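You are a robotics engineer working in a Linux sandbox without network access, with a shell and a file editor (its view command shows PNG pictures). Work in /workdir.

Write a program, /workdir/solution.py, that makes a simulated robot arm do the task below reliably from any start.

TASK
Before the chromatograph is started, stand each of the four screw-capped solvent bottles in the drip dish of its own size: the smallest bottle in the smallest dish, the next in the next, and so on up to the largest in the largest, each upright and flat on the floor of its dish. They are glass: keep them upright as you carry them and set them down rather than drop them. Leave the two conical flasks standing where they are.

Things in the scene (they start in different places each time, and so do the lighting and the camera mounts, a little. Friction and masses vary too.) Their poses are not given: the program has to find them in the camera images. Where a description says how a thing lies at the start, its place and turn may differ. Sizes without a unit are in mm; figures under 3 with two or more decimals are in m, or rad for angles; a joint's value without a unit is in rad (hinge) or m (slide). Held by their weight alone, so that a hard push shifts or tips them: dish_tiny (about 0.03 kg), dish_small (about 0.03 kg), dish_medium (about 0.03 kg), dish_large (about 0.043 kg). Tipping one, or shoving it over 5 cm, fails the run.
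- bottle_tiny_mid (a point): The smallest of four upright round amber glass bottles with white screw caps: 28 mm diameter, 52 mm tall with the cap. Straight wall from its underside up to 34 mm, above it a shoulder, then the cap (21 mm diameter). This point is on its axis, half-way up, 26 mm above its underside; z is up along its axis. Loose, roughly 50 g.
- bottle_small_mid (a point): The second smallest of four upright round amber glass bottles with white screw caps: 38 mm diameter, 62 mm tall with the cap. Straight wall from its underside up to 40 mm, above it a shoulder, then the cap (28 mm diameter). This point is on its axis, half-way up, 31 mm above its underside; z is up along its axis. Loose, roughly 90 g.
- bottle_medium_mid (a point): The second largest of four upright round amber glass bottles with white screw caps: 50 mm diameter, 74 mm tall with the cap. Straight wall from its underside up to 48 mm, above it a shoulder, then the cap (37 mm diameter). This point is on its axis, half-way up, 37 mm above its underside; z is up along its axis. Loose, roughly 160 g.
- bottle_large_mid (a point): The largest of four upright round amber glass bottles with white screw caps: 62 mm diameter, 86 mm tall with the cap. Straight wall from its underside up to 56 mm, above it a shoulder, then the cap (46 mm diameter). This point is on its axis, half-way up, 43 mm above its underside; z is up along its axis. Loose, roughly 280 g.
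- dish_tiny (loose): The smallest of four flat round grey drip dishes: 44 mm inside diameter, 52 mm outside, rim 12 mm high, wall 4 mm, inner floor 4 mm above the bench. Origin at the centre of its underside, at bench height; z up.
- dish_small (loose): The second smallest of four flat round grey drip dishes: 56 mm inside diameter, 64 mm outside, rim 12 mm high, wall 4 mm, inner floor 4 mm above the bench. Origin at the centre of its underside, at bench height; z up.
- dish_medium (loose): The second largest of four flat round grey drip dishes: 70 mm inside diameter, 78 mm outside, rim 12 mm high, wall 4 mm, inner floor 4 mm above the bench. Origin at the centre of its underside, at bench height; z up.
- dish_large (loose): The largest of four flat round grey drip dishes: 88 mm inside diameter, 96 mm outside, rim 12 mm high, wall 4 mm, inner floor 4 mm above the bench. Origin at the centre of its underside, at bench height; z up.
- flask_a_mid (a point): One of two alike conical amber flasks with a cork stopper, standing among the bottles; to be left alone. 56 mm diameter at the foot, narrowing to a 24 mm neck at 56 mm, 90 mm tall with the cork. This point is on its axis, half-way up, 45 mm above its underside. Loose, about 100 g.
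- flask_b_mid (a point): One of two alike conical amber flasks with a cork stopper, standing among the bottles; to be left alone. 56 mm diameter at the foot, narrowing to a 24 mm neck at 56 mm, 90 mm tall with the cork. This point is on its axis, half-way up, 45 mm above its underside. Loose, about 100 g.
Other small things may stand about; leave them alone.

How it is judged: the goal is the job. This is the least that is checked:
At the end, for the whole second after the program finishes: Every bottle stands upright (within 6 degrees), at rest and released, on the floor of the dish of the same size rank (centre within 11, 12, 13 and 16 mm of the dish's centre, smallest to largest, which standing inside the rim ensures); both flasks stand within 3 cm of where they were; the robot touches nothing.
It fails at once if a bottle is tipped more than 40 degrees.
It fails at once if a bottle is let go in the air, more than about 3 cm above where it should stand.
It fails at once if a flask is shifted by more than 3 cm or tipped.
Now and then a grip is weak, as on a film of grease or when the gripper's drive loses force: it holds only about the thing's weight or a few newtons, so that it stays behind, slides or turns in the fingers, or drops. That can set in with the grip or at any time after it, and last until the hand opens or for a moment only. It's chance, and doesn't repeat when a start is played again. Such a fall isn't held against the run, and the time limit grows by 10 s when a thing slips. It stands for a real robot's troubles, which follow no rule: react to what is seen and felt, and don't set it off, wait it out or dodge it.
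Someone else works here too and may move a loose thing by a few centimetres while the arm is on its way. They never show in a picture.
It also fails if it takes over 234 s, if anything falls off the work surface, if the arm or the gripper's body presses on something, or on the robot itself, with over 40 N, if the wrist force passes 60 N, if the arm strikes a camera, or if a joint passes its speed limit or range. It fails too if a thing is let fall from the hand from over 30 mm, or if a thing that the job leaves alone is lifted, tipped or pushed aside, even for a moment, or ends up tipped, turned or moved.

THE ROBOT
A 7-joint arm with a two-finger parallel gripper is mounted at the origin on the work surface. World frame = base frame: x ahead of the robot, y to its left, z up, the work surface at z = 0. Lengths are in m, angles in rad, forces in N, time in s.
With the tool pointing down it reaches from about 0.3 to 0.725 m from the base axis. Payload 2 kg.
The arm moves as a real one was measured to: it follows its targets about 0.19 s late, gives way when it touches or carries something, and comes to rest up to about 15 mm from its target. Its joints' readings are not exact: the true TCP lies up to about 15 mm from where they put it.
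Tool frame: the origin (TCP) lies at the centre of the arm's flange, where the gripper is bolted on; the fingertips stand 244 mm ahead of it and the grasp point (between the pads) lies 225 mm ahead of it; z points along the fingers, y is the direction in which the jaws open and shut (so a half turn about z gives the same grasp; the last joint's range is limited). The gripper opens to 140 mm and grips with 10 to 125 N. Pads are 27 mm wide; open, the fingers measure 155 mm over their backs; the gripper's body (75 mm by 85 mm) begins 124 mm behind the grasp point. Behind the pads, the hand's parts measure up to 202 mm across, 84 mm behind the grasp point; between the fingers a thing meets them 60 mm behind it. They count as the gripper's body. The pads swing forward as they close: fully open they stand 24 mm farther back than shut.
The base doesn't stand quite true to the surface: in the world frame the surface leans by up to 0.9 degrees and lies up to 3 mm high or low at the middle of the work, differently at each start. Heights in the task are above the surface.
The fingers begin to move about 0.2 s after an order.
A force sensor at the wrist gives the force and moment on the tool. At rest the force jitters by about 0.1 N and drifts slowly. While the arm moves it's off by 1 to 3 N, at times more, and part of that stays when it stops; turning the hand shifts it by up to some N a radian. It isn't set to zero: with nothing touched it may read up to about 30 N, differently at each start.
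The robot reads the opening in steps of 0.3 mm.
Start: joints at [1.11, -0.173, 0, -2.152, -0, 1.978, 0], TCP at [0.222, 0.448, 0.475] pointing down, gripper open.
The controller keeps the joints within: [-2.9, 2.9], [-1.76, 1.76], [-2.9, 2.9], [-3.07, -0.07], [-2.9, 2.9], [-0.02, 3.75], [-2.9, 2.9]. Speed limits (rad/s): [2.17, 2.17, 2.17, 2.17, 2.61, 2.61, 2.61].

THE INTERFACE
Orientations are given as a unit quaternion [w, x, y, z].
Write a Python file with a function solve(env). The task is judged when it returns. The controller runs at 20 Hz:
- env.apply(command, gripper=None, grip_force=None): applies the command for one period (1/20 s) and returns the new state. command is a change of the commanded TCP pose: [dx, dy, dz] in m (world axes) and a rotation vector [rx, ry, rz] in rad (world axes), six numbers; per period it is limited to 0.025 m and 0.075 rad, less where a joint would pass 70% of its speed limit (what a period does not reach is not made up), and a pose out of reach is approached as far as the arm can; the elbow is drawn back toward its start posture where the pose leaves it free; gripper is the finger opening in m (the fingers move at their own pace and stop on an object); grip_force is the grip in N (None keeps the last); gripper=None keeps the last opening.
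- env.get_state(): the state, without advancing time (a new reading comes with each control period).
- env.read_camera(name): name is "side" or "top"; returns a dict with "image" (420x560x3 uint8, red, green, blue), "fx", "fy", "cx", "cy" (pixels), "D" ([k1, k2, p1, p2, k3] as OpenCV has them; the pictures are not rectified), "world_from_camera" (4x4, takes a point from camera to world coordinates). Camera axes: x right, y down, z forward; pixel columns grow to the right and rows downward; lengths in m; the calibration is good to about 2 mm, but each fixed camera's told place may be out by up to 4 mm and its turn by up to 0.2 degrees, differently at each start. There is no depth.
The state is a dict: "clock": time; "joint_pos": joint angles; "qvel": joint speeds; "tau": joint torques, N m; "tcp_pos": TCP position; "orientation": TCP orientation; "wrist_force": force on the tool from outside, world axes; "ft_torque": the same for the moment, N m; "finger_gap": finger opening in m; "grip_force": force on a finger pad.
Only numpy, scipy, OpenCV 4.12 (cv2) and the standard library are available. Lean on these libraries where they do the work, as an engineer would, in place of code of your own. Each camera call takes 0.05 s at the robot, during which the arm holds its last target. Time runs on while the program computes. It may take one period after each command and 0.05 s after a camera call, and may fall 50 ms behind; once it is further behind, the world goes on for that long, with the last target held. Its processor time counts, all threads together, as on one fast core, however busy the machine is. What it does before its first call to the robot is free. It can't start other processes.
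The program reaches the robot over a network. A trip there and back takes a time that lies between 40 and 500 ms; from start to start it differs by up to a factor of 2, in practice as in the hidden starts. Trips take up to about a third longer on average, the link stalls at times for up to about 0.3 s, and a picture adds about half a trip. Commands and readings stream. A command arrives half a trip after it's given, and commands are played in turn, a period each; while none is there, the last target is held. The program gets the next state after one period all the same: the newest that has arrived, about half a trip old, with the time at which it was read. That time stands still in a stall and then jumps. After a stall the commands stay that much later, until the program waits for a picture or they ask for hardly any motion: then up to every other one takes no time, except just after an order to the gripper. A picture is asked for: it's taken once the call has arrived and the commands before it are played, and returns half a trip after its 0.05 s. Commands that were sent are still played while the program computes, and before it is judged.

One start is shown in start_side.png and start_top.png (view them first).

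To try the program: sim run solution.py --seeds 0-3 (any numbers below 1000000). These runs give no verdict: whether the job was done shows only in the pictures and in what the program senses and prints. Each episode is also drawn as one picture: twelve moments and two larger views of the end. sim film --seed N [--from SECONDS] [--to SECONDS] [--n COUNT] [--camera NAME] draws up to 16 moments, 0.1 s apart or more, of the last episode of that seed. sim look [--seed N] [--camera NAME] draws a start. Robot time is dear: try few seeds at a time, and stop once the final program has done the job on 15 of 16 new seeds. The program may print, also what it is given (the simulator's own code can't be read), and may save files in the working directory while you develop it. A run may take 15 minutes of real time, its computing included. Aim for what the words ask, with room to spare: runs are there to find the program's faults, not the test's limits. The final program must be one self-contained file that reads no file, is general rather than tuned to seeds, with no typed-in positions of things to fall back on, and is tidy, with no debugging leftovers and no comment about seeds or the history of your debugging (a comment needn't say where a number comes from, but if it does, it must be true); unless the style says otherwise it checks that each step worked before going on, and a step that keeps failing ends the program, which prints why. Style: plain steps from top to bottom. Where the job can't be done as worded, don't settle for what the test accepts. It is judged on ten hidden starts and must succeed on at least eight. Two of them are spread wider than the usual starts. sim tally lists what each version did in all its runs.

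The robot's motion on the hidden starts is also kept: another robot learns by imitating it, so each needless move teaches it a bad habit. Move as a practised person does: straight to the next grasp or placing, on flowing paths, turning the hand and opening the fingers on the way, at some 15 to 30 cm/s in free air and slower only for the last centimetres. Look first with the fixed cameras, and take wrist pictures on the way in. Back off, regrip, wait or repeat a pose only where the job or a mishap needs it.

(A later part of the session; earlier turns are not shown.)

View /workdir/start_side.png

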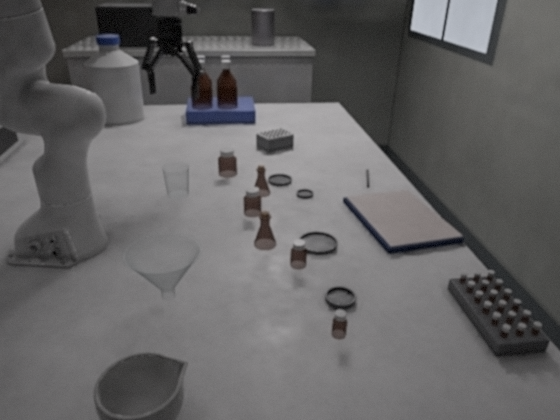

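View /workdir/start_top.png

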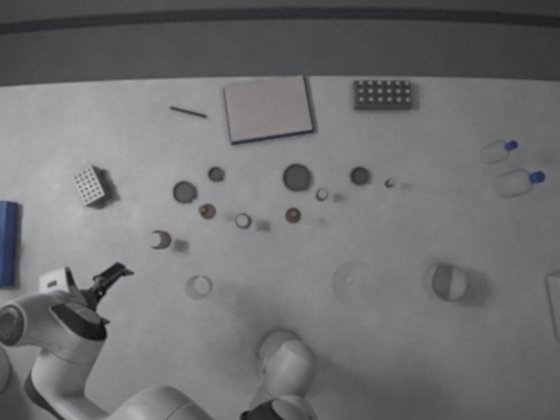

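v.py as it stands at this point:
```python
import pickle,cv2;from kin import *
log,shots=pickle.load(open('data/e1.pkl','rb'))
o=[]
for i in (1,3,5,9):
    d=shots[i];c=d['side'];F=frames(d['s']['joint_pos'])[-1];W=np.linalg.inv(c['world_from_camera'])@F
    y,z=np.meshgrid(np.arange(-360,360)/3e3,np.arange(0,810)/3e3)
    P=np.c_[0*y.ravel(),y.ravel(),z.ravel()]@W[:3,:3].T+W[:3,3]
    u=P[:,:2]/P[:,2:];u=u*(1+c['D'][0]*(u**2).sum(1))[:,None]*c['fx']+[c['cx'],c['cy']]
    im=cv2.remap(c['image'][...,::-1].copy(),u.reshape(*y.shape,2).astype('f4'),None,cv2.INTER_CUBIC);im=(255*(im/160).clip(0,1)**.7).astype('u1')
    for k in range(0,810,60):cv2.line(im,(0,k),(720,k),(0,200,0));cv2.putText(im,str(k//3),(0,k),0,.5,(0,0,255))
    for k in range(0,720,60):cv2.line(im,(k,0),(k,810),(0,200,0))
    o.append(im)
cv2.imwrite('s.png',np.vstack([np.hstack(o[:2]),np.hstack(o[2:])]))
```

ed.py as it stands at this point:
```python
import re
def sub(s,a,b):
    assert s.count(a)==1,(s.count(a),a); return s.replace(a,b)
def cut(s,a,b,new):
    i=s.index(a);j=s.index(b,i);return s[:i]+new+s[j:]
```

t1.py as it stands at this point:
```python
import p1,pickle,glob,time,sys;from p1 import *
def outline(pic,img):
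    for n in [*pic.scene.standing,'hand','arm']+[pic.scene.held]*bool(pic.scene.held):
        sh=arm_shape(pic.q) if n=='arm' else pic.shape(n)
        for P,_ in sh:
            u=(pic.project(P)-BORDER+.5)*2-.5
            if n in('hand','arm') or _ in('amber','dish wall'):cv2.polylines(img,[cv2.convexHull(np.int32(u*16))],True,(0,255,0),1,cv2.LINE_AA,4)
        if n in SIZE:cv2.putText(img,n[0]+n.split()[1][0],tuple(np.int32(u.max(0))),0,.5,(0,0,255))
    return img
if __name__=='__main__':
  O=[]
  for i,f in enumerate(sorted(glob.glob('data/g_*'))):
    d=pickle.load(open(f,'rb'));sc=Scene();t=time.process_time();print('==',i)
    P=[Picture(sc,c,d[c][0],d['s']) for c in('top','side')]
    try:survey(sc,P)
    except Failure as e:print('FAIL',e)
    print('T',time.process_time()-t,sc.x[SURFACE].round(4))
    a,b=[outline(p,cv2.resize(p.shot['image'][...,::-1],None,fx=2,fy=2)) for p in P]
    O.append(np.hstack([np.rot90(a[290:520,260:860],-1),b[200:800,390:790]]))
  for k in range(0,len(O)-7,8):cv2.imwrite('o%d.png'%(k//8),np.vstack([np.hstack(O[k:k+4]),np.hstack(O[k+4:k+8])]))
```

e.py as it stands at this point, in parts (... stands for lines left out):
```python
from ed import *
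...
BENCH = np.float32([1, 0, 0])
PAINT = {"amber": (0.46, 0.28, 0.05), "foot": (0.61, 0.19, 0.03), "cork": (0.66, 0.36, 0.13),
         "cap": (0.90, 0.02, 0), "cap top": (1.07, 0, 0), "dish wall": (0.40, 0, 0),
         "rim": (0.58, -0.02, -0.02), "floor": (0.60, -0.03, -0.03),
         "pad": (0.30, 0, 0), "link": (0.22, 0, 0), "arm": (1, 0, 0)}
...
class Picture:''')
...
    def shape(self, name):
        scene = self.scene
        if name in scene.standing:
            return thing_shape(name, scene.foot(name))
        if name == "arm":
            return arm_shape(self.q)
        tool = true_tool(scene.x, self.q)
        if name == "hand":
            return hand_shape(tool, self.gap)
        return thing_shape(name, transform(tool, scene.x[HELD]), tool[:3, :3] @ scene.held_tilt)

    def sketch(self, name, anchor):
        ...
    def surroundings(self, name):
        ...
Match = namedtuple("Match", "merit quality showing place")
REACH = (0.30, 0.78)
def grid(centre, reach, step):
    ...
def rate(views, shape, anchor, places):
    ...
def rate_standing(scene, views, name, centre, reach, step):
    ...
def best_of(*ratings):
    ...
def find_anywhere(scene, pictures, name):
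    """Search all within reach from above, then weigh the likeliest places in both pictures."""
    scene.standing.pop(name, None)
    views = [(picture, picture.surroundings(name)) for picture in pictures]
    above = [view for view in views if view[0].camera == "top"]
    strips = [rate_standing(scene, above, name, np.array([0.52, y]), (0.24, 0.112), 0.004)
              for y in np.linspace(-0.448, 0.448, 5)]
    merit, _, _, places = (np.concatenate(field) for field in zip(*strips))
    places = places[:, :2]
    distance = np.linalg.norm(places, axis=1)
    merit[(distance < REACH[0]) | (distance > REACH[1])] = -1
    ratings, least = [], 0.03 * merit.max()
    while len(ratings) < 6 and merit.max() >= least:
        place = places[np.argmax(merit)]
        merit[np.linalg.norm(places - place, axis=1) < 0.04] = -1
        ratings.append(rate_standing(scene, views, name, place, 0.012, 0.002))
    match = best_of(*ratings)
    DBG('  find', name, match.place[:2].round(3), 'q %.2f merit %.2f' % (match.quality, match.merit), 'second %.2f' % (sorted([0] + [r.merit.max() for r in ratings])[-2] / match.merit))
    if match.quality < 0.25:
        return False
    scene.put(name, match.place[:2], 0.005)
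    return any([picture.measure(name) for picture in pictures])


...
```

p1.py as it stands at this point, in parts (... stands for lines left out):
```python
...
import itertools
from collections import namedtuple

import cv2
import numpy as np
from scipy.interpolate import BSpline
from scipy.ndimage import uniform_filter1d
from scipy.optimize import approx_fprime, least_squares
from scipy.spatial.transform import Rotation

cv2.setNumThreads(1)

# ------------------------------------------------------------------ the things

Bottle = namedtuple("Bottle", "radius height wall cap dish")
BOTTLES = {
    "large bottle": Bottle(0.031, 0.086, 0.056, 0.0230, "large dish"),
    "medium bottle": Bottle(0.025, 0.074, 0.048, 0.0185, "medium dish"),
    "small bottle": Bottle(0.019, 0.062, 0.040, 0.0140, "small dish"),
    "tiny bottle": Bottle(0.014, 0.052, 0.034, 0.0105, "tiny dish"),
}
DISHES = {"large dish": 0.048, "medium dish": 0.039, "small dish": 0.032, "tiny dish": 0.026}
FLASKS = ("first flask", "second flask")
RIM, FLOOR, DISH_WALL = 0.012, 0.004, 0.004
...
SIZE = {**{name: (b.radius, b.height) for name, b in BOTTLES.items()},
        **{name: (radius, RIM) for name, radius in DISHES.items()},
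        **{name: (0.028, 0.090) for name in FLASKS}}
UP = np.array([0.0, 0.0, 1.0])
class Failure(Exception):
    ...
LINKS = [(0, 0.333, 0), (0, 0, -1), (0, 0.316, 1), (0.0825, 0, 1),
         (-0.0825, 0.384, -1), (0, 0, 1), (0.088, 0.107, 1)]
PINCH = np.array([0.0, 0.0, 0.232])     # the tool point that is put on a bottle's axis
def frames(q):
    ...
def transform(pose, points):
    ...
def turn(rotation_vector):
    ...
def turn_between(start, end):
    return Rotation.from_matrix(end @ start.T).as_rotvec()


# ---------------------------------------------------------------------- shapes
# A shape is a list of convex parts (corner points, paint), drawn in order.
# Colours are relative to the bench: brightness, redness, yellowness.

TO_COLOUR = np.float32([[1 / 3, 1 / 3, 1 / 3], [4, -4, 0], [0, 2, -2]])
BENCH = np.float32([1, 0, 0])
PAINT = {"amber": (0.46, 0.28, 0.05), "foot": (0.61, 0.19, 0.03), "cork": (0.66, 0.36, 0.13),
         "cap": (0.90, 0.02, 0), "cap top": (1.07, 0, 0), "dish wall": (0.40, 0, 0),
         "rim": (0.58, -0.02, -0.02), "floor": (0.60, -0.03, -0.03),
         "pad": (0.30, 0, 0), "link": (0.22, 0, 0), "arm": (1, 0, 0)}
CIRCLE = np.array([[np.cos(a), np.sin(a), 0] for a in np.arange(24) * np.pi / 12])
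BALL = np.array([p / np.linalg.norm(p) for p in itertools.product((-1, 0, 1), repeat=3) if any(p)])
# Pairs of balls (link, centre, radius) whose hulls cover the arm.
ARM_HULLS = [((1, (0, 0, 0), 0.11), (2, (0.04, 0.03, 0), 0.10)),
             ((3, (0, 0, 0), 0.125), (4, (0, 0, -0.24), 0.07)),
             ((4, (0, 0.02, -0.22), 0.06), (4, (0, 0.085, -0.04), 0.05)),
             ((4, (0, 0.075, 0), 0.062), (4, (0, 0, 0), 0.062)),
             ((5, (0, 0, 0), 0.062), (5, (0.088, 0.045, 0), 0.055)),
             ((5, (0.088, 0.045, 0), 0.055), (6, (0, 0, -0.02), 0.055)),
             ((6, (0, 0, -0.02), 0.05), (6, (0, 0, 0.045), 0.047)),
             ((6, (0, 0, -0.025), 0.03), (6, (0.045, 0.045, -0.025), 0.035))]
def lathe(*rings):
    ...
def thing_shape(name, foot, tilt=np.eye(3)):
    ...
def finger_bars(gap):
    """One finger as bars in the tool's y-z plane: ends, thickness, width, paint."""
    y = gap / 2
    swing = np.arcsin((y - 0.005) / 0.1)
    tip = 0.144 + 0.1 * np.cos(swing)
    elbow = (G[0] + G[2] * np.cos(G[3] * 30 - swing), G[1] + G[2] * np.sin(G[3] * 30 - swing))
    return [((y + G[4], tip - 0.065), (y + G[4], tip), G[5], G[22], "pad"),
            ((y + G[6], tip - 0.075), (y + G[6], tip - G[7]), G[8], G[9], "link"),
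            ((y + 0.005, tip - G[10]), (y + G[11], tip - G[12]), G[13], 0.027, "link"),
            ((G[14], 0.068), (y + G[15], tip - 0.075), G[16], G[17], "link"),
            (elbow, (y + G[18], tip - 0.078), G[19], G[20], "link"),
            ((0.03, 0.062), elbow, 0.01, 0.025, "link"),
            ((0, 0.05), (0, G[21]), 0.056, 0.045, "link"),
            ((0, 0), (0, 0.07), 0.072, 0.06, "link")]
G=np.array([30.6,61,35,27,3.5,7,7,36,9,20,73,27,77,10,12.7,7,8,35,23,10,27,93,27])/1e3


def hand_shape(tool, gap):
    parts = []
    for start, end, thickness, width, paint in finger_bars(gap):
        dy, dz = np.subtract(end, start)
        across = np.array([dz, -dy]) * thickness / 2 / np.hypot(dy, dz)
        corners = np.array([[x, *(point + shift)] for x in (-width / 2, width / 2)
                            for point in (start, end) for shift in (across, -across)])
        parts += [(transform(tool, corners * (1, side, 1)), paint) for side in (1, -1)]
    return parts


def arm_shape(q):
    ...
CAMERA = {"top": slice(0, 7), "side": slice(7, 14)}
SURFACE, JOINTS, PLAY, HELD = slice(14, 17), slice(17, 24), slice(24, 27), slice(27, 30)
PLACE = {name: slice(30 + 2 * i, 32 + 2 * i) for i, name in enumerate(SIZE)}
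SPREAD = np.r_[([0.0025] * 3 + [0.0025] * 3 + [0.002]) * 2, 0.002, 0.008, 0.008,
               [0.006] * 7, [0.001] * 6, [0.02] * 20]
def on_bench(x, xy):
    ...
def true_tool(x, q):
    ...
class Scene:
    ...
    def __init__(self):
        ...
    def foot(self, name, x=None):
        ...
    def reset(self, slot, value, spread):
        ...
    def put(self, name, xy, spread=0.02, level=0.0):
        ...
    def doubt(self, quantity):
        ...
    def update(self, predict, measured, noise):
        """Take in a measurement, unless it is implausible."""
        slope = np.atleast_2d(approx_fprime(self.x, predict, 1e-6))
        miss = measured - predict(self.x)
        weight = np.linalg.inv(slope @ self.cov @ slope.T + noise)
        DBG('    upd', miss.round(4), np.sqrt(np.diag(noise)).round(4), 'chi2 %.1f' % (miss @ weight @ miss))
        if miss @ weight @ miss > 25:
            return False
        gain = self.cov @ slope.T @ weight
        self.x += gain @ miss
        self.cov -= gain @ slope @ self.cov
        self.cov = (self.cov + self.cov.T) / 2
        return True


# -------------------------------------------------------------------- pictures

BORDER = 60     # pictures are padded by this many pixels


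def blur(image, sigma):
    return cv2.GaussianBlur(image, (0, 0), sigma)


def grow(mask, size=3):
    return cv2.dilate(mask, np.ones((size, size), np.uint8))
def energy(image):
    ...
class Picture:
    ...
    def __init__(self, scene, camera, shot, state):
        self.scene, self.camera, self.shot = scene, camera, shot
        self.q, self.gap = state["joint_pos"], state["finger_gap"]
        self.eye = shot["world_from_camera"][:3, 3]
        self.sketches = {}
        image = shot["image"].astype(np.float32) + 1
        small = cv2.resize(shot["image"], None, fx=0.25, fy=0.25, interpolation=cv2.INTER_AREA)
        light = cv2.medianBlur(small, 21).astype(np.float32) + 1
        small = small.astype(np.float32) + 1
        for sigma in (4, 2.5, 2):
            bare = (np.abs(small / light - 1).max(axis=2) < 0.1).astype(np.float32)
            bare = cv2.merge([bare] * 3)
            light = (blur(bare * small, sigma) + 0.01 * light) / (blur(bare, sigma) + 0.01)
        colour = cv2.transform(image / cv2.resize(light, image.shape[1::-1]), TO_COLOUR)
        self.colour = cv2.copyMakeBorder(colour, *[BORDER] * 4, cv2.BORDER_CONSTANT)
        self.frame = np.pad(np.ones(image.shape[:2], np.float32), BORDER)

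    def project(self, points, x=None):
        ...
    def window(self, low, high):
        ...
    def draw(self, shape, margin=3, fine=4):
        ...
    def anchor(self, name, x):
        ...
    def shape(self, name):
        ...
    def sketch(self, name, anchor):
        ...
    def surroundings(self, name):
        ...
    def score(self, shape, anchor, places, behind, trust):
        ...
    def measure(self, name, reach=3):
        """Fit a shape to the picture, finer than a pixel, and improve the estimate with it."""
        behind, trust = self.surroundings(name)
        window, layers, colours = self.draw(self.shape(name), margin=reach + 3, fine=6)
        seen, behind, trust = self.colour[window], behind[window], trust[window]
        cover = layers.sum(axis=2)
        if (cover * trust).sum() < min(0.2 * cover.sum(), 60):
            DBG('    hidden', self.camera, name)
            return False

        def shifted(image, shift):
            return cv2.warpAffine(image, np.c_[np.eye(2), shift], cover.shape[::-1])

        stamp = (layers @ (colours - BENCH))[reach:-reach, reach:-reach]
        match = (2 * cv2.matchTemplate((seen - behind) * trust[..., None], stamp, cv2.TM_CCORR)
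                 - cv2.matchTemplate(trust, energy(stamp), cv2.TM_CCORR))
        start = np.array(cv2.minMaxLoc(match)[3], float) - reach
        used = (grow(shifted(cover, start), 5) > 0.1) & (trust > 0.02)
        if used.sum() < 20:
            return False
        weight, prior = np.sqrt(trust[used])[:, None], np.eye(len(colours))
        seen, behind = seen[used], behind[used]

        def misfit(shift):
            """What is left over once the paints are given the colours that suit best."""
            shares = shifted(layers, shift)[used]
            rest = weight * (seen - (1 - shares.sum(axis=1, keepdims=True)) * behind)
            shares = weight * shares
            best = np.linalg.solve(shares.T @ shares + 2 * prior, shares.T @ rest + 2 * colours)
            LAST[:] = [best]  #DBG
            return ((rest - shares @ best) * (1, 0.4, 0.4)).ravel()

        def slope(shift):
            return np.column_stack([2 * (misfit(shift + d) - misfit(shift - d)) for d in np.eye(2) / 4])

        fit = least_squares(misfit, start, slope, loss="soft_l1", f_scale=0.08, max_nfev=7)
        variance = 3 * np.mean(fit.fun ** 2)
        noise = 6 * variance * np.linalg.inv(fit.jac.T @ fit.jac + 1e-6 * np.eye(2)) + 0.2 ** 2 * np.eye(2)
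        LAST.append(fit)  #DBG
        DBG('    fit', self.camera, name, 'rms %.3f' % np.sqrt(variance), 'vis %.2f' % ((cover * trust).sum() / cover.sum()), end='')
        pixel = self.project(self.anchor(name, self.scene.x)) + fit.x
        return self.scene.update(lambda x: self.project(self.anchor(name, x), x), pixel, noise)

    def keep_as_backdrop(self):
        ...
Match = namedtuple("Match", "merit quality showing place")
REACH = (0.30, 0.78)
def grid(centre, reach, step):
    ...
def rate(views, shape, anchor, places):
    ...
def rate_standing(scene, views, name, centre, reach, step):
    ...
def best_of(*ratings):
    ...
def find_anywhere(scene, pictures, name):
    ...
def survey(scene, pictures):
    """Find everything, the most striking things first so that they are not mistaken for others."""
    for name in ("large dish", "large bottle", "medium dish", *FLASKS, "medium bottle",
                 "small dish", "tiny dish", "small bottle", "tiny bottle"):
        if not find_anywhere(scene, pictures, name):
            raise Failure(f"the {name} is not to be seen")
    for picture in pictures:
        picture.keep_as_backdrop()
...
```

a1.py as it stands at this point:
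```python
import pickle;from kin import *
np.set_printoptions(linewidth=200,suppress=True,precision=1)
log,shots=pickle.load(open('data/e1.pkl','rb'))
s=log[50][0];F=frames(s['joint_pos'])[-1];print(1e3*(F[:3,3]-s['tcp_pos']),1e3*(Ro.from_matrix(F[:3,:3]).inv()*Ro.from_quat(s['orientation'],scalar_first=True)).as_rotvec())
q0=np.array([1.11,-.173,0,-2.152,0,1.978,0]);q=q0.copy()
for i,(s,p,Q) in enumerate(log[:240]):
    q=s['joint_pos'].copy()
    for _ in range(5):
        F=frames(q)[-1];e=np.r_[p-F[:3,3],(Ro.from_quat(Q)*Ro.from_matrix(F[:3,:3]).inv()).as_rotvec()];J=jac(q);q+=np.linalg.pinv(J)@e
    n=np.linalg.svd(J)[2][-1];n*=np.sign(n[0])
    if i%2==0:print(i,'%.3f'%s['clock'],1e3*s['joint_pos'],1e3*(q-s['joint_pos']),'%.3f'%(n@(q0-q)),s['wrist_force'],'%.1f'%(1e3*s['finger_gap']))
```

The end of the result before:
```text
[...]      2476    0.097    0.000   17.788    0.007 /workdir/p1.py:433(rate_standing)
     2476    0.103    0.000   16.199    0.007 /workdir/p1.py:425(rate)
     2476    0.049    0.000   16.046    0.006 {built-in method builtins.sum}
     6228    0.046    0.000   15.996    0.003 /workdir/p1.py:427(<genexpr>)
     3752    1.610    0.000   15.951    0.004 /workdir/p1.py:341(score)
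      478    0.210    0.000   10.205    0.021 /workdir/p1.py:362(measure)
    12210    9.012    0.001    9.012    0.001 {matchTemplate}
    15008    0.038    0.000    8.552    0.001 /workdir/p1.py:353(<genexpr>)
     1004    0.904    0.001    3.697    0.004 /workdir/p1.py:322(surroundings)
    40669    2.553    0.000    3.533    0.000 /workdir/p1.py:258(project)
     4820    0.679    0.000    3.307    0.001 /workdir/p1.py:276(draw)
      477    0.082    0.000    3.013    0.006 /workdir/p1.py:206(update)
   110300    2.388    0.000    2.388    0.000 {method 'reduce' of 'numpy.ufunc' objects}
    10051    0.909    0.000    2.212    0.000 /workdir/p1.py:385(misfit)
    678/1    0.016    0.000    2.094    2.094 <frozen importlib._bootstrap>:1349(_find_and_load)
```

```bash
cd /workdir; grep -E "==|find" log | grep -B10 -E "tiny bottle.* q 0.(24|31|69)"; cat > v.py <<'E'
import pickle,glob,cv2,numpy as np,re
fs=sorted(glob.glob('data/g_*'));O=[]
for b in open('log').read().split('== ')[1:]:
  if re.search('tiny bottle.* q 0.(24|31|69)',b):
    d=pickle.load(open(fs[int(b.split()[0])],'rb'))
    O.append(cv2.resize(np.hstack([np.rot90(d['top'][0]['image'][145:260,130:430,::-1],-1),d['side'][0]['image'][100:400,210:360,::-1]]),None,fx=2.5,fy=2.5,interpolation=2))
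cv2.imwrite('s.png',np.hstack(O))
E
python3 v.py
```

View /workdir/s.png

```text
== 10
  find large dish [ 0.602 -0.292] q 0.91 merit 15.90 second 0.37
  find large bottle [ 0.452 -0.2  ] q 0.86 merit 11.38 second 0.20
  find medium dish [0.54  0.056] q 0.92 merit 9.99 second 0.53
  find first flask [0.408 0.234] q 0.85 merit 10.21 second 0.91
  find second flask [ 0.442 -0.114] q 0.92 merit 9.32 second 0.06
  find medium bottle [0.412 0.098] q 0.92 merit 7.78 second 0.19
  find small dish [ 0.588 -0.056] q 0.95 merit 9.08 second 0.37
  find tiny dish [0.552 0.38 ] q 0.94 merit 5.37 second 0.18
  find small bottle [ 0.468 -0.444] q 0.90 merit 5.11 second 0.02
  find tiny bottle [0.406 0.33 ] q 0.69 merit 0.34 second 0.27
--
== 14
  find large dish [0.554 0.23 ] q 0.91 merit 17.15 second 0.39
  find large bottle [0.414 0.286] q 0.86 merit 13.90 second 0.24
  find medium dish [ 0.638 -0.08 ] q 0.95 merit 13.25 second 0.47
  find first flask [ 0.44  -0.256] q 0.94 merit 14.76 second 0.87
  find second flask [0.46  0.364] q 0.94 merit 12.93 second 0.12
  find medium bottle [ 0.534 -0.388] q 0.91 merit 8.88 second 0.07
  find small dish [ 0.512 -0.2  ] q 0.95 merit 11.46 second 0.34
  find tiny dish [0.526 0.076] q 0.86 merit 6.06 second 0.14
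  find small bottle [0.556 0.   ] q 0.90 merit 4.66 second 0.04
  find tiny bottle [0.72  0.016] q 0.31 merit 0.25 second 0.97
--
== 17
  find large dish [ 0.532 -0.326] q 0.91 merit 22.74 second 0.39
  find large bottle [ 0.548 -0.112] q 0.88 merit 10.06 second 0.16
  find medium dish [ 0.636 -0.16 ] q 0.95 merit 16.78 second 0.38
  find first flask [ 0.442 -0.256] q 0.94 merit 12.33 second 0.94
  find second flask [0.432 0.386] q 0.93 merit 11.35 second 0.04
  find medium bottle [0.442 0.176] q 0.85 merit 7.14 second 0.18
  find small dish [0.516 0.04 ] q 0.96 merit 11.07 second 0.34
  find tiny dish [0.488 0.26 ] q 0.95 merit 5.75 second 0.03
  find small bottle [ 0.42  -0.418] q 0.90 merit 4.56 second 0.01
  find tiny bottle [ 0.748 -0.104] q 0.24 merit 0.08 second 0.51
```

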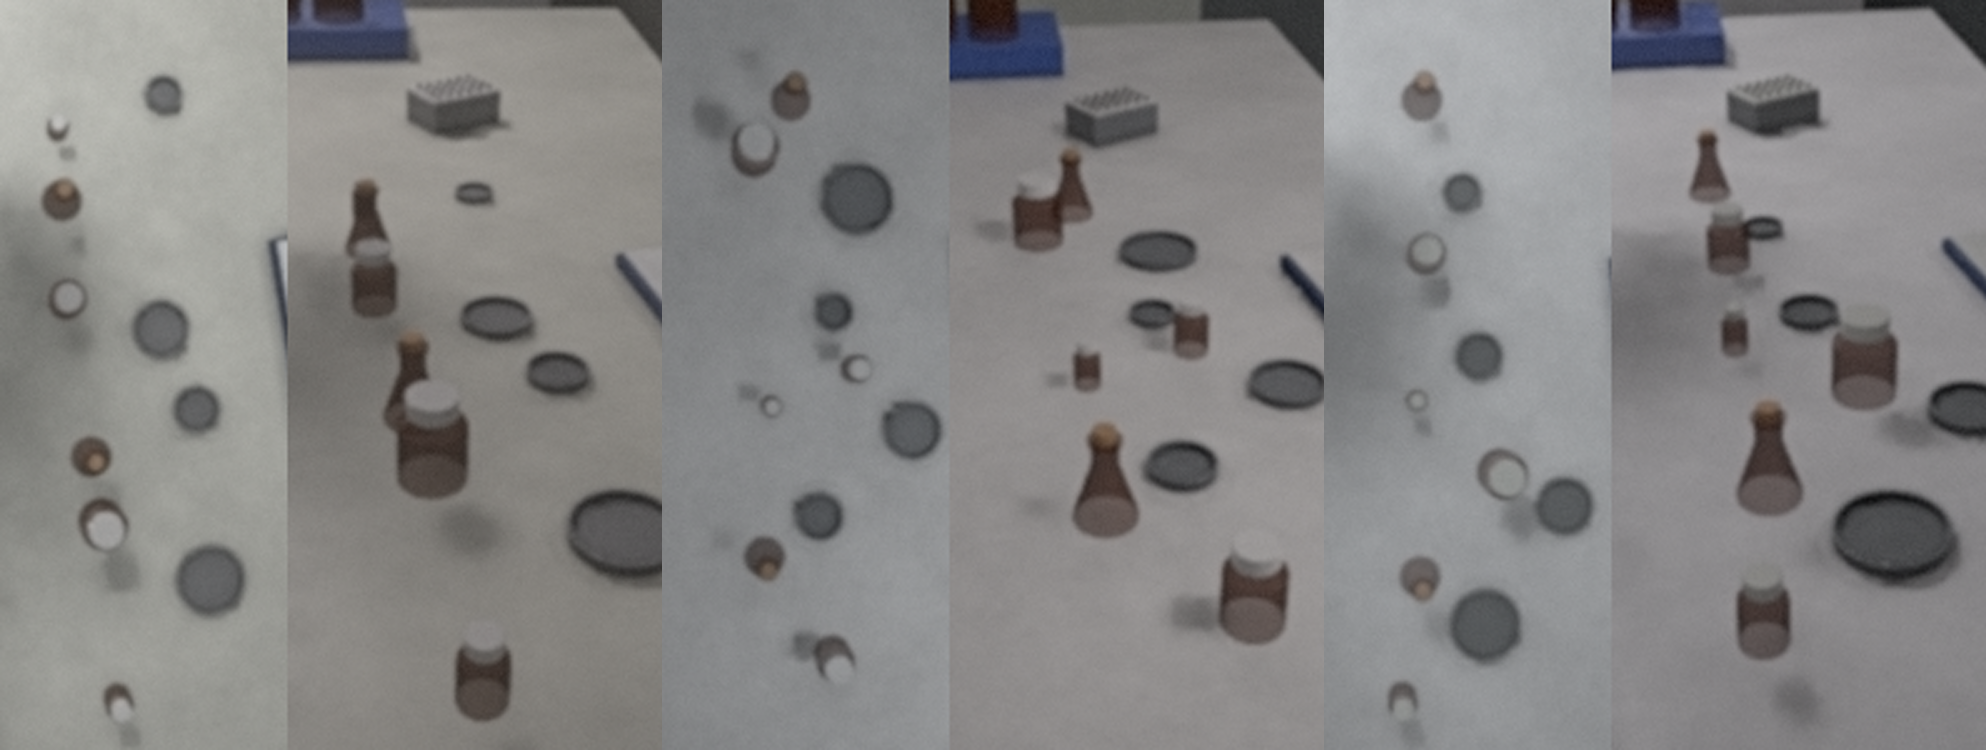

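```bash
cd /workdir; cat > e.py <<'E'
from ed import *
s=open('p1.py').read()
s=sub(s,'"""Search all within reach from above, then weigh the likeliest places in both pictures."""','"""Search roughly all within reach, then weigh the likeliest places closely."""')
s=sub(s,'''above = [view for view in views if view[0].camera == "top"]''','''rough = [view for view in views if view[0].camera == "top" or name in BOTTLES]''')
s=sub(s,'scene, above,','scene, rough,')
s=sub(s,'0.03 * merit.max()','0.1 * merit.max()')
s=sub(s,'match.quality < 0.25','match.quality < 0.35')
s=sub(s,'    return any([picture.measure(name) for picture in pictures])\n','''    return True


def sort_by_size(scene, pictures, names):
    """Deal the places found for four like things out to the sizes that suit them best."""
    places, quality = [scene.foot(name)[:2] for name in names], []
    for name, place in zip(names, places):
        views = [(picture, picture.surroundings(name)) for picture in pictures]
        quality.append([best_of(rate_standing(scene, views, size, place, 0.009, 0.0015)).quality
                        for size in names])
    DBG('  sort', np.diag(quality).round(2), 'margin %.2f' % min(quality[i][i] + quality[j][j] - quality[i][j] - quality[j][i] for i in range(4) for j in range(i)))
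    for place, size in zip(*linear_sum_assignment(quality, maximize=True)):
        scene.put(names[size], places[place], 0.005)
''')
s=sub(s,'approx_fprime, least_squares','approx_fprime, least_squares, linear_sum_assignment')
s=sub(s,'''    for picture in pictures:
        picture.keep''','''    sort_by_size(scene, pictures, list(DISHES))
    sort_by_size(scene, pictures, list(BOTTLES))
    for picture in pictures:
        for name in SIZE:
            picture.measure(name)
    for picture in pictures:
        picture.keep''')
open('p1.py','w').write(s)
E
python3 e.py;export OMP_NUM_THREADS=1;  python3 t1.py > log; grep -E "^T" log | head -2; grep FAIL log;grep find log | sed 's/.*find \(.*\) q \(.*\)/\2 \1/' | sort -n | head -4;  grep sort log | awk '{print $NF,$0}' | sort -n | head -5; grep chi2 log | awk '{print $NF,$0}' | sort -rn | head -8
cat > t3.py <<'E'
import p1,pickle;from p1 import *;from t1 import outline
np.set_printoptions(precision=2,suppress=True,linewidth=200)
log,shots=pickle.load(open('data/e1.pkl','rb'))
def run():
    sc=Scene();PP=[[Picture(sc,c,d[c],d['s']) for c in('top','side')] for d in shots]
    p1.DBG=lambda*a,**k:0;survey(sc,PP[0]);p1.DBG=print;PP[0][0].measure('hand',5);X=[]
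    for P in PP[1:]:
        sc.reset(PLAY,0,.001)
        for p in P[::-1]:
            if p.measure('hand',5):X.append((p,sc.x.copy()))
        print(1e3*sc.x[JOINTS],1e3*sc.x[PLAY])
    return sc,PP,X
sc,PP,X=run()
cv2.imwrite('t.png',np.vstack([np.hstack([outline(P[0],cv2.resize(P[0].shot['image'][...,::-1],None,fx=2,fy=2))[200:620,150:950] for P in PP[k:k+2]]) for k in(1,3,5,7)]))
D=[]
for p,x in X:
    sc.x=x;b,t=p.surroundings('hand');w,L,c=p.draw(p.shape('hand'),6)
    D.append((p,x,w,p.colour[w],b[w],np.sqrt(t[w])))
G0=G.copy()*1e3;n=len(G)
def one(k,g,sh):
    p,x,w,seen,b,t=D[k];sc.x=x;G[:]=g/1e3;p.window=lambda*a:w
    _,L,c=p.draw(p.shape('hand'),6,6);L=cv2.warpAffine(L,np.c_[np.eye(2),sh],t.shape[::-1])
    r=((seen[...,0]-(1-L.sum(2))*b[...,0])*t).ravel();A=(L*t[...,None]).reshape(-1,2)
    return r-A@np.linalg.solve(A.T@A+2*np.eye(2),A.T@r+2*c[:,0])
z=np.r_[G0,np.zeros(2*len(D))]
for it in range(6):
    H=np.diag(np.r_[[.02]*n,[1e-3]*(2*len(D))]);H[22,22]=10;g=H@(z-np.r_[G0,np.zeros(2*len(D))]);cost=0
    for k in range(len(D)):
        idx=np.r_[np.arange(n),n+2*k,n+2*k+1];f=lambda v:one(k,v[:n],v[n:]);r=f(z[idx]);h=np.r_[[.5]*n,.25,.25]
        J=np.column_stack([(f(z[idx]+d)-f(z[idx]-d))/2/d.sum() for d in np.diag(h)]);W=1/np.sqrt(1+(r/.08)**2)
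        H[np.ix_(idx,idx)]+=J.T@(J*W[:,None]);g[idx]+=J.T@(W*r);cost+=r@(W*r)
    z-=np.linalg.solve(H,g);print(cost,z[:n].round(1))
G[:]=z[:n]/1e3;print(z[n:]);run()
E
python3 t3.py
```

View /workdir/t.png

```text
T 1.1723808 [ 0.0003 -0.0008  0.0052]
T 1.05391729 [-0.0001 -0.0084  0.0075]
0.36 merit 0.26 second 0.95 tiny bottle [ 0.772 -0.116]
0.65 merit 2.59 second 0.00 tiny dish [0.592 0.088]
0.67 merit 0.46 second 0.86 tiny bottle [0.458 0.102]
0.72 merit 1.39 second 0.20 small bottle [0.442 0.392]
0.12   sort [0.83 0.85 0.84 0.37] margin 0.12
0.14   sort [0.89 0.83 0.85 0.84] margin 0.14
0.14   sort [0.92 0.92 0.77 0.89] margin 0.14
0.16   sort [0.87 0.91 0.91 0.81] margin 0.16
0.17   sort [0.89 0.78 0.82 0.84] margin 0.17
34.2     fit side small dish rms 0.105 vis 0.92    upd [7.8935 1.6831] [0.492  0.4732] chi2 34.2
22.1     fit side first flask rms 0.067 vis 0.69    upd [-0.4549  1.6683] [0.2226 0.294 ] chi2 22.1
20.5     fit side second flask rms 0.069 vis 0.50    upd [-0.2494  1.6152] [0.2237 0.3137] chi2 20.5
17.1     fit side second flask rms 0.057 vis 0.90    upd [-0.1312  1.4697] [0.2251 0.2872] chi2 17.1
14.5     fit side second flask rms 0.058 vis 0.64    upd [0.0918 1.2781] [0.2247 0.2723] chi2 14.5
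11.9     fit side second flask rms 0.059 vis 0.85    upd [-0.2013  1.2261] [0.2195 0.2925] chi2 11.9
11.3     fit side tiny bottle rms 0.208 vis 1.00    upd [2.448  4.3203] [0.6945 0.6676] chi2 11.3
10.5     fit side large dish rms 0.090 vis 1.00    upd [0.7904 1.4021] [0.2341 0.2297] chi2 10.5
    fit top hand rms 0.168 vis 0.30    upd [-1.36  1.99] [0.5  0.38] chi2 1.4
    fit side hand rms 0.129 vis 0.37    upd [-0.21  3.58] [0.24 0.27] chi2 8.9
    fit top hand rms 0.069 vis 0.05    upd [-0.97  0.27] [0.41 0.3 ] chi2 1.8
[ 5.49 10.82  5.9  -0.67  2.38  4.27  0.  ] [ 0.14  0.18 -0.78]
    fit side hand rms 0.199 vis 0.43    upd [-0.23 -0.02] [0.26 0.43] chi2 0.1
    hidden top hand
[ 5.46 10.67  5.91 -0.99  2.29  3.93  0.  ] [-0.23  0.04  0.01]
    fit side hand rms 0.152 vis 0.45    upd [0. 0.] [0.24 0.33] chi2 0.0
    fit top hand rms 0.102 vis 0.20    upd [-0.01  0.13] [0.39 0.26] chi2 0.1
[ 5.44 10.78  5.93 -1.07  2.47  3.96  0.  ] [-0.08  0.01 -0.01]
    fit side hand rms 0.177 vis 0.46    upd [-0.62 -0.09] [0.24 0.38] chi2 1.2
    fit top hand rms 0.101 vis 0.27    upd [-0.59 -0.09] [0.33 0.26] chi2 0.9
[ 5.49 10.62  6.22 -2.22  3.59  4.92  0.  ] [-0.7   0.66  0.02]
    fit side hand rms 0.201 vis 0.46    upd [-0.63  0.22] [0.25 0.42] chi2 1.0
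    fit top hand rms 0.089 vis 0.10    upd [-0.48  0.63] [0.35 0.27] chi2 4.2
[ 5.09 10.55  5.87 -3.6   4.53  5.16  0.  ] [-0.94  0.44 -0.41]
    fit side hand rms 0.240 vis 0.46    upd [-0.35 -0.67] [0.28 0.54] chi2 1.0
    hidden top hand
[ 4.95  9.94  6.   -3.93  4.41  4.58  0.  ] [-0.39  0.3   0.43]
    fit side hand rms 0.198 vis 0.38    upd [ 0.38 -2.66] [0.31 0.54] chi2 9.6
    hidden top hand
[ 3.39  8.57  7.38 -3.42  8.51  0.8   0.  ] [0.11 0.73 1.53]
    fit side hand rms 0.200 vis 0.38    upd [-0.3  -2.12] [0.33 0.48] chi2 5.1
    fit top hand rms 0.088 vis 0.12    upd [0.79 0.47] [0.43 0.26] chi2 2.6
[ 1.99  6.21  8.21 -3.97  9.17 -0.44  0.  ] [-0.6   0.33  1.37]
    fit side hand rms 0.178 vis 0.42    upd [-0.73 -0.97] [0.24 0.4 ] chi2 2.5
    hidden top hand
[ 1.79  5.38  8.08 -4.53  9.22 -0.63  0.  ] [-0.76  0.6   0.73]
510.629760588258 [29.4 61.4 33.4 26.4  3.8  4.9  7.5 36.4  7.6 18.4 71.2 27.3 78.9  6.7 11.6  6.9  6.8 30.8 24.1  9.  24.5 92.5 27. ]
457.43158979864904 [27.6 62.2 33.7 25.5  3.9  4.   7.5 36.7  7.2 18.4 70.5 28.9 79.4  4.9 11.4  6.8  6.7 29.2 24.5  8.6 22.4 92.3 27. ]
442.52050014511804 [25.2 62.9 35.2 24.4  4.   3.6  7.5 36.9  7.2 17.6 70.7 29.1 79.7  4.6 11.6  6.6  6.8 28.  24.7  8.3 22.6 92.2 27. ]
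438.45038036820625 [27.1 63.  33.6 25.6  4.   3.5  7.6 37.1  7.  18.  70.7 29.2 79.6  4.5 11.5  6.6  6.9 27.3 24.8  8.1 22.8 92.1 27. ]
437.2246426440791 [24.6 63.1 36.  25.1  4.   3.5  7.6 37.1  6.9 18.  70.9 29.3 79.5  4.4 11.6  6.5  6.8 27.6 24.8  8.  22.9 92.  27. ]
436.78429739186646 [25.2 63.5 35.3 25.1  4.   3.4  7.7 37.1  6.9 18.  71.1 29.3 79.3  4.3 11.6  6.4  6.7 28.1 24.9  8.1 22.6 92.  27. ]
[-0.04 -0.29  0.24  0.11 -0.08 -0.47 -0.1  -0.31  0.31 -0.02 -0.04 -0.45  0.56  0.07 -0.09 -0.3   0.58  0.32 -0.01 -0.62  0.18 -1.1   0.14 -0.39  0.06  0.11  0.03  0.4 ]
    fit top hand rms 0.138 vis 0.28    upd [-1.25  1.82] [0.34 0.26] chi2 1.2
    fit side hand rms 0.111 vis 0.33    upd [-0.31  3.23] [0.22 0.23] chi2 7.6
    fit top hand rms 0.055 vis 0.05    upd [-0.32  0.33] [0.31 0.25] chi2 0.9
[ 4.67  9.78  5.03 -0.8   2.2   3.53  0.  ] [-0.11 -0.08 -0.74]
    fit side hand rms 0.153 vis 0.40    upd [-0.3  -0.18] [0.22 0.28] chi2 0.4
    hidden top hand
[ 4.67  9.29  5.1  -1.21  2.03  2.97  0.  ] [-0.33  0.11  0.16]
    fit side hand rms 0.118 vis 0.40    upd [-0.13  0.08] [0.21 0.25] chi2 0.1
    fit top hand rms 0.094 vis 0.18    upd [-0.04 -0.03] [0.31 0.24] chi2 0.0
[ 4.58  9.4   5.16 -1.33  2.49  3.13  0.  ] [-0.16  0.03 -0.08]
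    fit side hand rms 0.159 vis 0.42    upd [-0.43 -0.2 ] [0.22 0.32] chi2 0.7
    fit top hand rms 0.095 vis 0.26    upd [-0.23  0.09] [0.28 0.25] chi2 0.3
[ 4.53  9.12  5.12 -2.15  3.22  3.45  0.  ] [-0.59  0.41  0.16]
    fit side hand rms 0.181 vis 0.42    upd [-0.44  0.21] [0.22 0.34] chi2 0.5
    fit top hand rms 0.081 vis 0.09    upd [-0.33  0.49] [0.29 0.24] chi2 3.0
[ 4.23  9.12  4.84 -3.11  4.01  3.6   0.  ] [-0.69  0.33 -0.36]
    fit side hand rms 0.215 vis 0.41    upd [-0.13 -0.67] [0.23 0.4 ] chi2 0.9
    hidden top hand
[ 4.02  8.51  5.08 -3.33  4.4   3.15  0.  ] [-0.16  0.31  0.56]
    fit side hand rms 0.195 vis 0.34    upd [ 0.56 -2.36] [0.25 0.44] chi2 9.1
    hidden top hand
[ 2.33  7.33  6.46 -2.71  9.06 -0.58  0.  ] [0.31 0.72 1.61]
    fit side hand rms 0.190 vis 0.34    upd [ 0.08 -1.44] [0.27 0.38] chi2 2.5
    fit top hand rms 0.057 vis 0.11    upd [-0.09  0.31] [0.27 0.21] chi2 1.0
[ 2.13  6.58  6.82 -2.69  9.75 -2.67  0.  ] [-0.19  0.59  0.77]
    fit side hand rms 0.160 vis 0.37    upd [-0.5  -0.29] [0.21 0.31] chi2 0.7
    hidden top hand
[ 2.03  6.23  6.64 -2.95  9.81 -2.77  0.  ] [-0.55  0.26  0.24]
```

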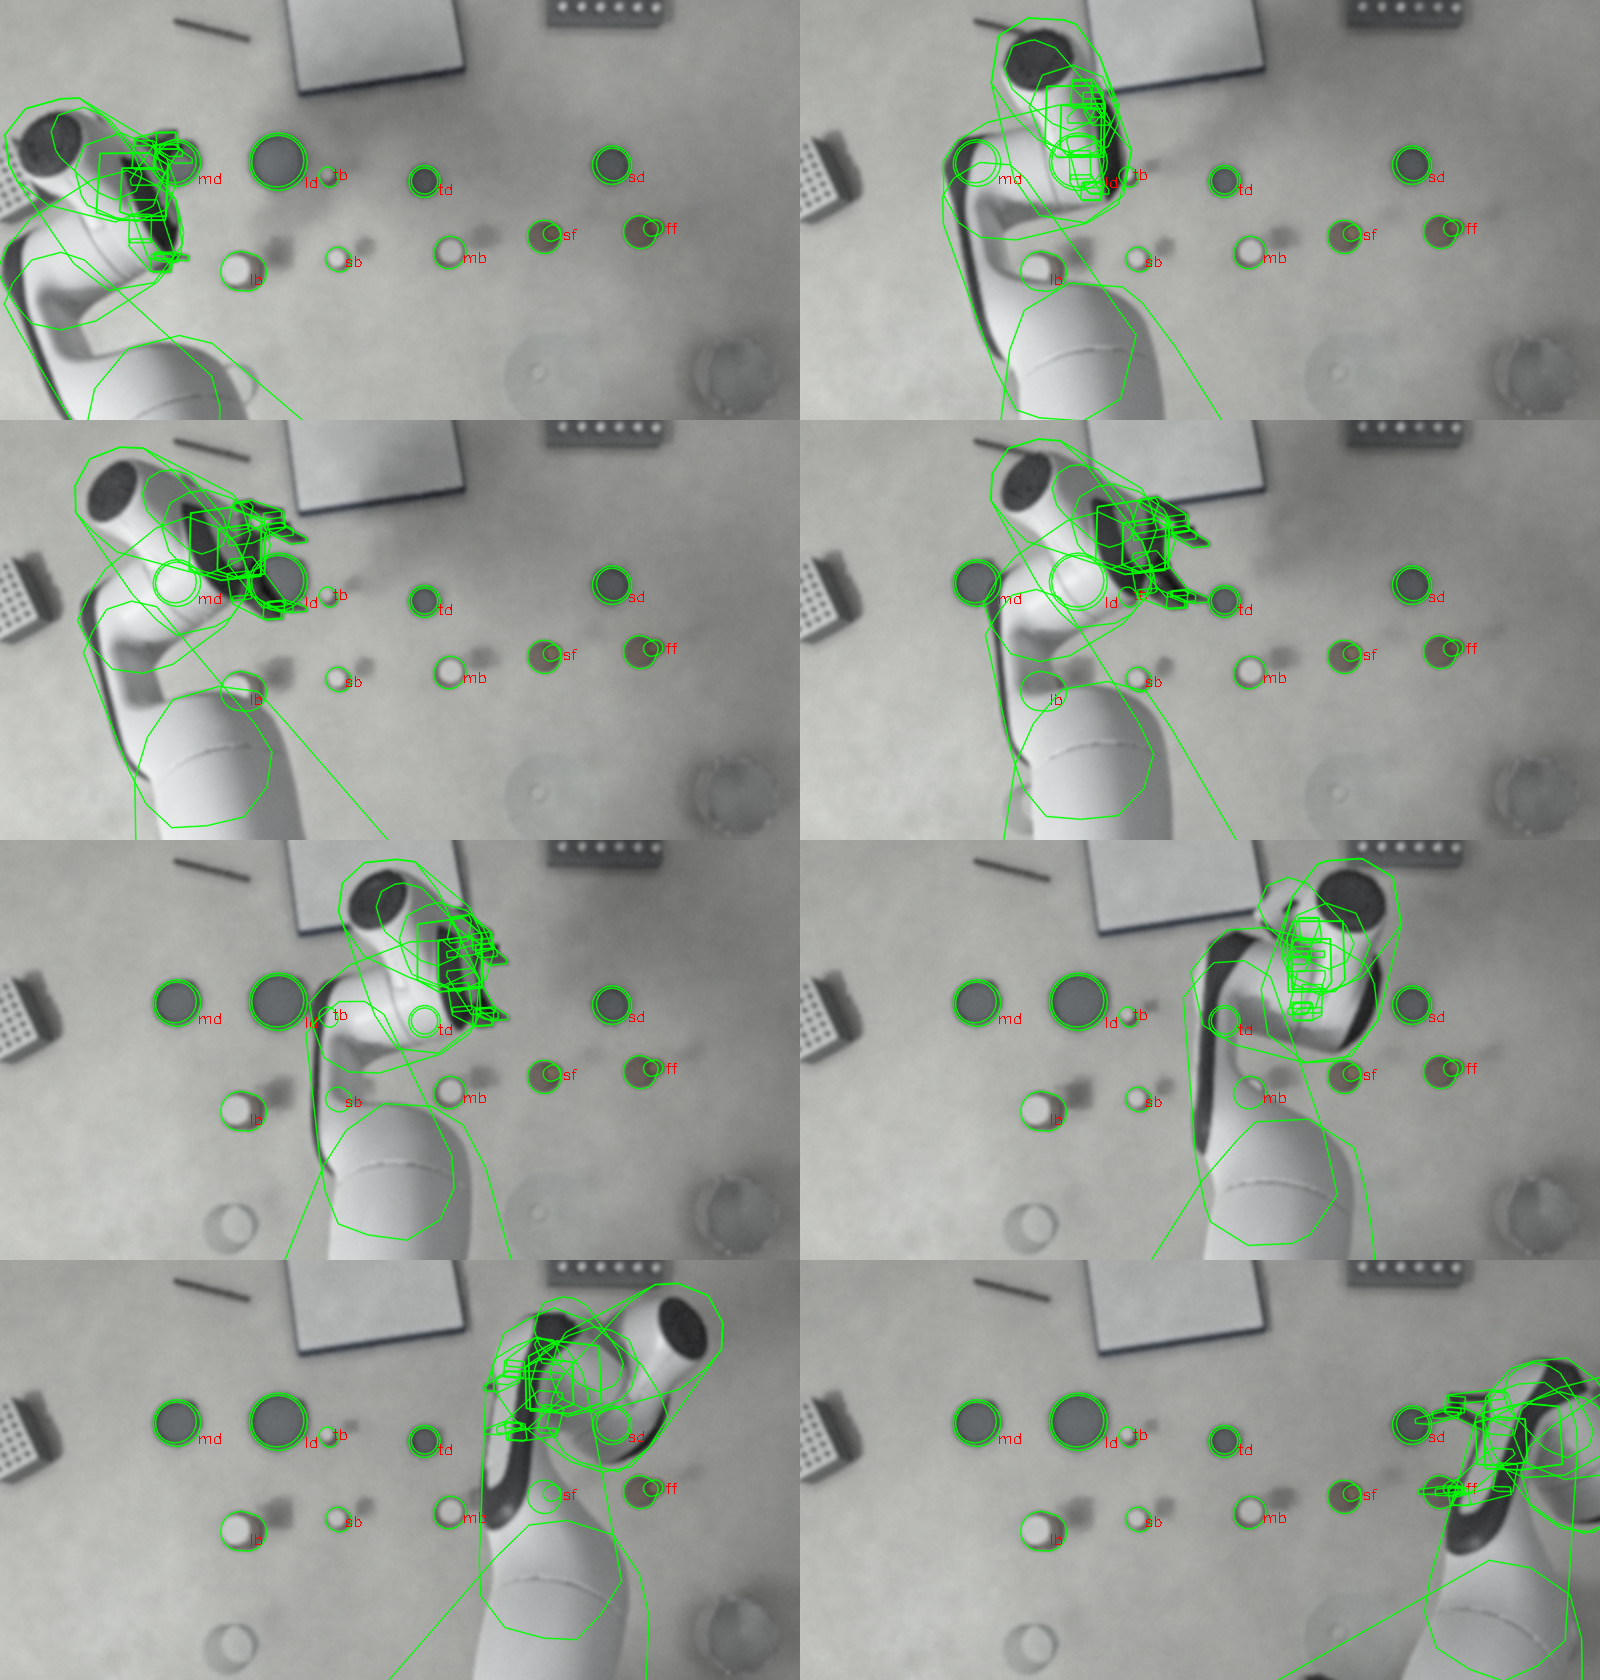

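```bash
cd /workdir; sed -i 's/(24|31|69)/(36|67)/' v.py; python3 v.py; grep -E "==|find" log | grep -B10 -E "tiny bottle.* q 0.(36|67)"
cat > e.py <<'E'
from ed import *
s=open('p1.py').read()
s=sub(s,'''        light = cv2.medianBlur(small, 21).astype(np.float32) + 1
''','''        typical = np.percentile(small[35:90, 40:100], 70, axis=(0, 1)).astype(np.uint8)
        undarkened = np.where(small[..., 1:2] < 0.6 * typical[1], typical, small)
        light = cv2.medianBlur(undarkened, 21).astype(np.float32) + 1
''')
s=sub(s,'def hand_shape(tool, gap):','def hand_shape(tool, bars):')
s=sub(s,'paint in finger_bars(gap):','paint in bars:')
s=cut(s,'        if name == "arm":','        return thing_shape(name, transform','''        tool, bars = true_tool(scene.x, self.q), finger_bars(self.gap)
        if name == "hand":
            return hand_shape(tool, bars)
        if name == "arm":
            return arm_shape(self.q) + hand_shape(tool, [PALM])
''')
s=sub(s,'\nG=np.array','\nPALM = ((0, 0), (0, 0.095), 0.15, 0.05, "arm")\nG=np.array')
s=sub(s,"+ 0.2 ** 2 * np.eye(2)","\n        noise += (1.0 if name in FLASKS else 0.25) ** 2 * np.eye(2)")
s=sub(s,"((3, (0, 0, 0), 0.125), (4, (0, 0, -0.24), 0.07))","((3, (-0.04, 0.03, 0), 0.12), (4, (0, 0, -0.24), 0.075))")
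open('p1.py','w').write(s)
E
python3 e.py; OMP_NUM_THREADS=1 python3 t3.py | tail -34
```

View /workdir/s.png

```text
== 9
  find large dish [ 0.614 -0.308] q 0.94 merit 18.86 second 0.25
  find large bottle [ 0.476 -0.384] q 0.89 merit 9.55 second 0.09
  find medium dish [0.62  0.322] q 0.88 merit 7.77 second 0.55
  find first flask [ 0.456 -0.24 ] q 0.92 merit 7.56 second 0.96
  find second flask [0.436 0.238] q 0.83 merit 7.29 second 0.07
  find medium bottle [ 0.452 -0.056] q 0.80 merit 2.45 second 0.30
  find small dish [0.592 0.08 ] q 0.89 merit 5.99 second 0.48
  find tiny dish [ 0.598 -0.076] q 0.89 merit 4.65 second 0.00
  find small bottle [0.442 0.392] q 0.72 merit 1.39 second 0.20
  find tiny bottle [0.458 0.102] q 0.67 merit 0.46 second 0.86
== 10
  find large dish [ 0.602 -0.292] q 0.91 merit 15.90 second 0.37
  find large bottle [ 0.452 -0.198] q 0.82 merit 9.64 second 0.23
  find medium dish [0.542 0.056] q 0.88 merit 8.96 second 0.58
  find first flask [0.406 0.236] q 0.77 merit 7.56 second 0.97
  find second flask [ 0.44  -0.112] q 0.85 merit 7.35 second 0.06
  find medium bottle [0.41 0.1 ] q 0.86 merit 6.36 second 0.60
  find small dish [ 0.588 -0.056] q 0.89 merit 7.48 second 0.40
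  find tiny dish [0.556 0.38 ] q 0.84 merit 3.87 second 0.00
  find small bottle [ 0.468 -0.444] q 0.84 merit 4.10 second 0.00
  find tiny bottle [ 0.772 -0.116] q 0.36 merit 0.26 second 0.95
98.11417225955434 [27.7 61.2 32.8 27.3  4.   3.9  7.8 37.1  6.6 18.5 71.1 28.1 79.6  5.4 12.   6.6  6.5 30.7 25.3  7.5 25.7 93.1 27. ]
90.82373407358705 [27.1 61.4 33.2 27.2  4.   3.6  7.9 37.4  6.2 18.3 70.4 28.7 80.4  5.  12.   6.6  6.5 29.7 25.4  7.4 25.4 93.2 27. ]
89.16525355744987 [27.7 61.5 33.1 28.2  4.   3.5  8.  37.3  6.  17.9 70.1 28.7 80.4  4.8 12.   6.6  6.6 28.8 25.4  7.4 25.5 93.3 27. ]
88.75375521940951 [28.  61.8 32.2 27.3  4.   3.4  8.  37.4  5.9 17.3 70.  28.6 80.7  4.8 12.1  6.6  6.7 27.9 25.4  7.5 24.9 93.3 27. ]
88.18673431937538 [27.7 61.8 33.1 28.3  4.   3.4  8.  37.4  5.9 17.5 70.1 28.6 80.6  4.8 12.1  6.6  6.7 28.3 25.4  7.5 24.9 93.2 27. ]
[-0.02 -0.12 -0.1  -0.15 -0.08 -0.01  0.41  0.19 -0.07 -0.04  0.65  0.21 -0.11  0.19  0.57  0.37  0.   -0.1   0.1  -0.05  0.02  1.3  -0.17  0.12 -0.04  1.07]
    fit top hand rms 0.077 vis 0.12    upd [-0.74  1.96] [0.3  0.27] chi2 1.2
    fit side hand rms 0.072 vis 0.18    upd [-0.25  2.75] [0.26 0.27] chi2 5.4
    hidden top hand
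[ 4.15  8.06  4.19 -1.6   2.49  2.07  0.  ] [ 0.03 -0.2  -0.64]
    fit side hand rms 0.052 vis 0.24    upd [-0.15 -0.02] [0.25 0.26] chi2 0.1
    hidden top hand
[ 4.12  7.93  4.18 -1.81  2.43  1.82  0.  ] [-0.15  0.03  0.02]
    fit side hand rms 0.055 vis 0.28    upd [-0.05  0.12] [0.25 0.26] chi2 0.1
    fit top hand rms 0.066 vis 0.12    upd [-0.5   0.13] [0.3  0.27] chi2 0.5
[ 4.71  8.73  5.15 -2.02  2.74  2.73  0.  ] [-0.11  0.18 -0.15]
    fit side hand rms 0.072 vis 0.28    upd [-0.37 -0.2 ] [0.25 0.28] chi2 0.5
    fit top hand rms 0.076 vis 0.14    upd [-0.23  0.2 ] [0.31 0.27] chi2 0.5
[ 4.7   8.5   5.14 -2.77  3.3   2.92  0.  ] [-0.54  0.37  0.17]
    fit side hand rms 0.073 vis 0.29    upd [-0.4   0.37] [0.25 0.27] chi2 0.7
    fit top hand rms 0.080 vis 0.06    upd [-0.14  0.45] [0.37 0.28] chi2 1.6
[ 4.25  8.53  4.77 -3.46  4.13  2.89  0.  ] [-0.6   0.03 -0.43]
    fit side hand rms 0.067 vis 0.25    upd [-0.12 -0.63] [0.25 0.28] chi2 1.0
    hidden top hand
[ 4.    7.85  5.07 -3.68  4.68  2.4   0.  ] [-0.13  0.34  0.64]
    fit side hand rms 0.075 vis 0.18    upd [ 0.38 -1.73] [0.26 0.31] chi2 5.9
    hidden top hand
[ 2.55  6.85  6.27 -3.1   8.68 -0.96  0.  ] [0.24 0.65 1.43]
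    fit side hand rms 0.119 vis 0.17    upd [ 0.04 -1.4 ] [0.28 0.36] chi2 2.5
    fit top hand rms 0.058 vis 0.09    upd [-0.   -0.06] [0.32 0.27] chi2 0.0
[ 2.27  6.08  6.67 -3.08  9.77 -2.95  0.  ] [-0.03  0.58  0.89]
    fit side hand rms 0.083 vis 0.26    upd [-0.53  0.08] [0.25 0.29] chi2 0.5
    hidden top hand
[ 2.15  5.95  6.4  -3.19  9.88 -3.08  0.  ] [-0.56  0.06 -0.08]
```

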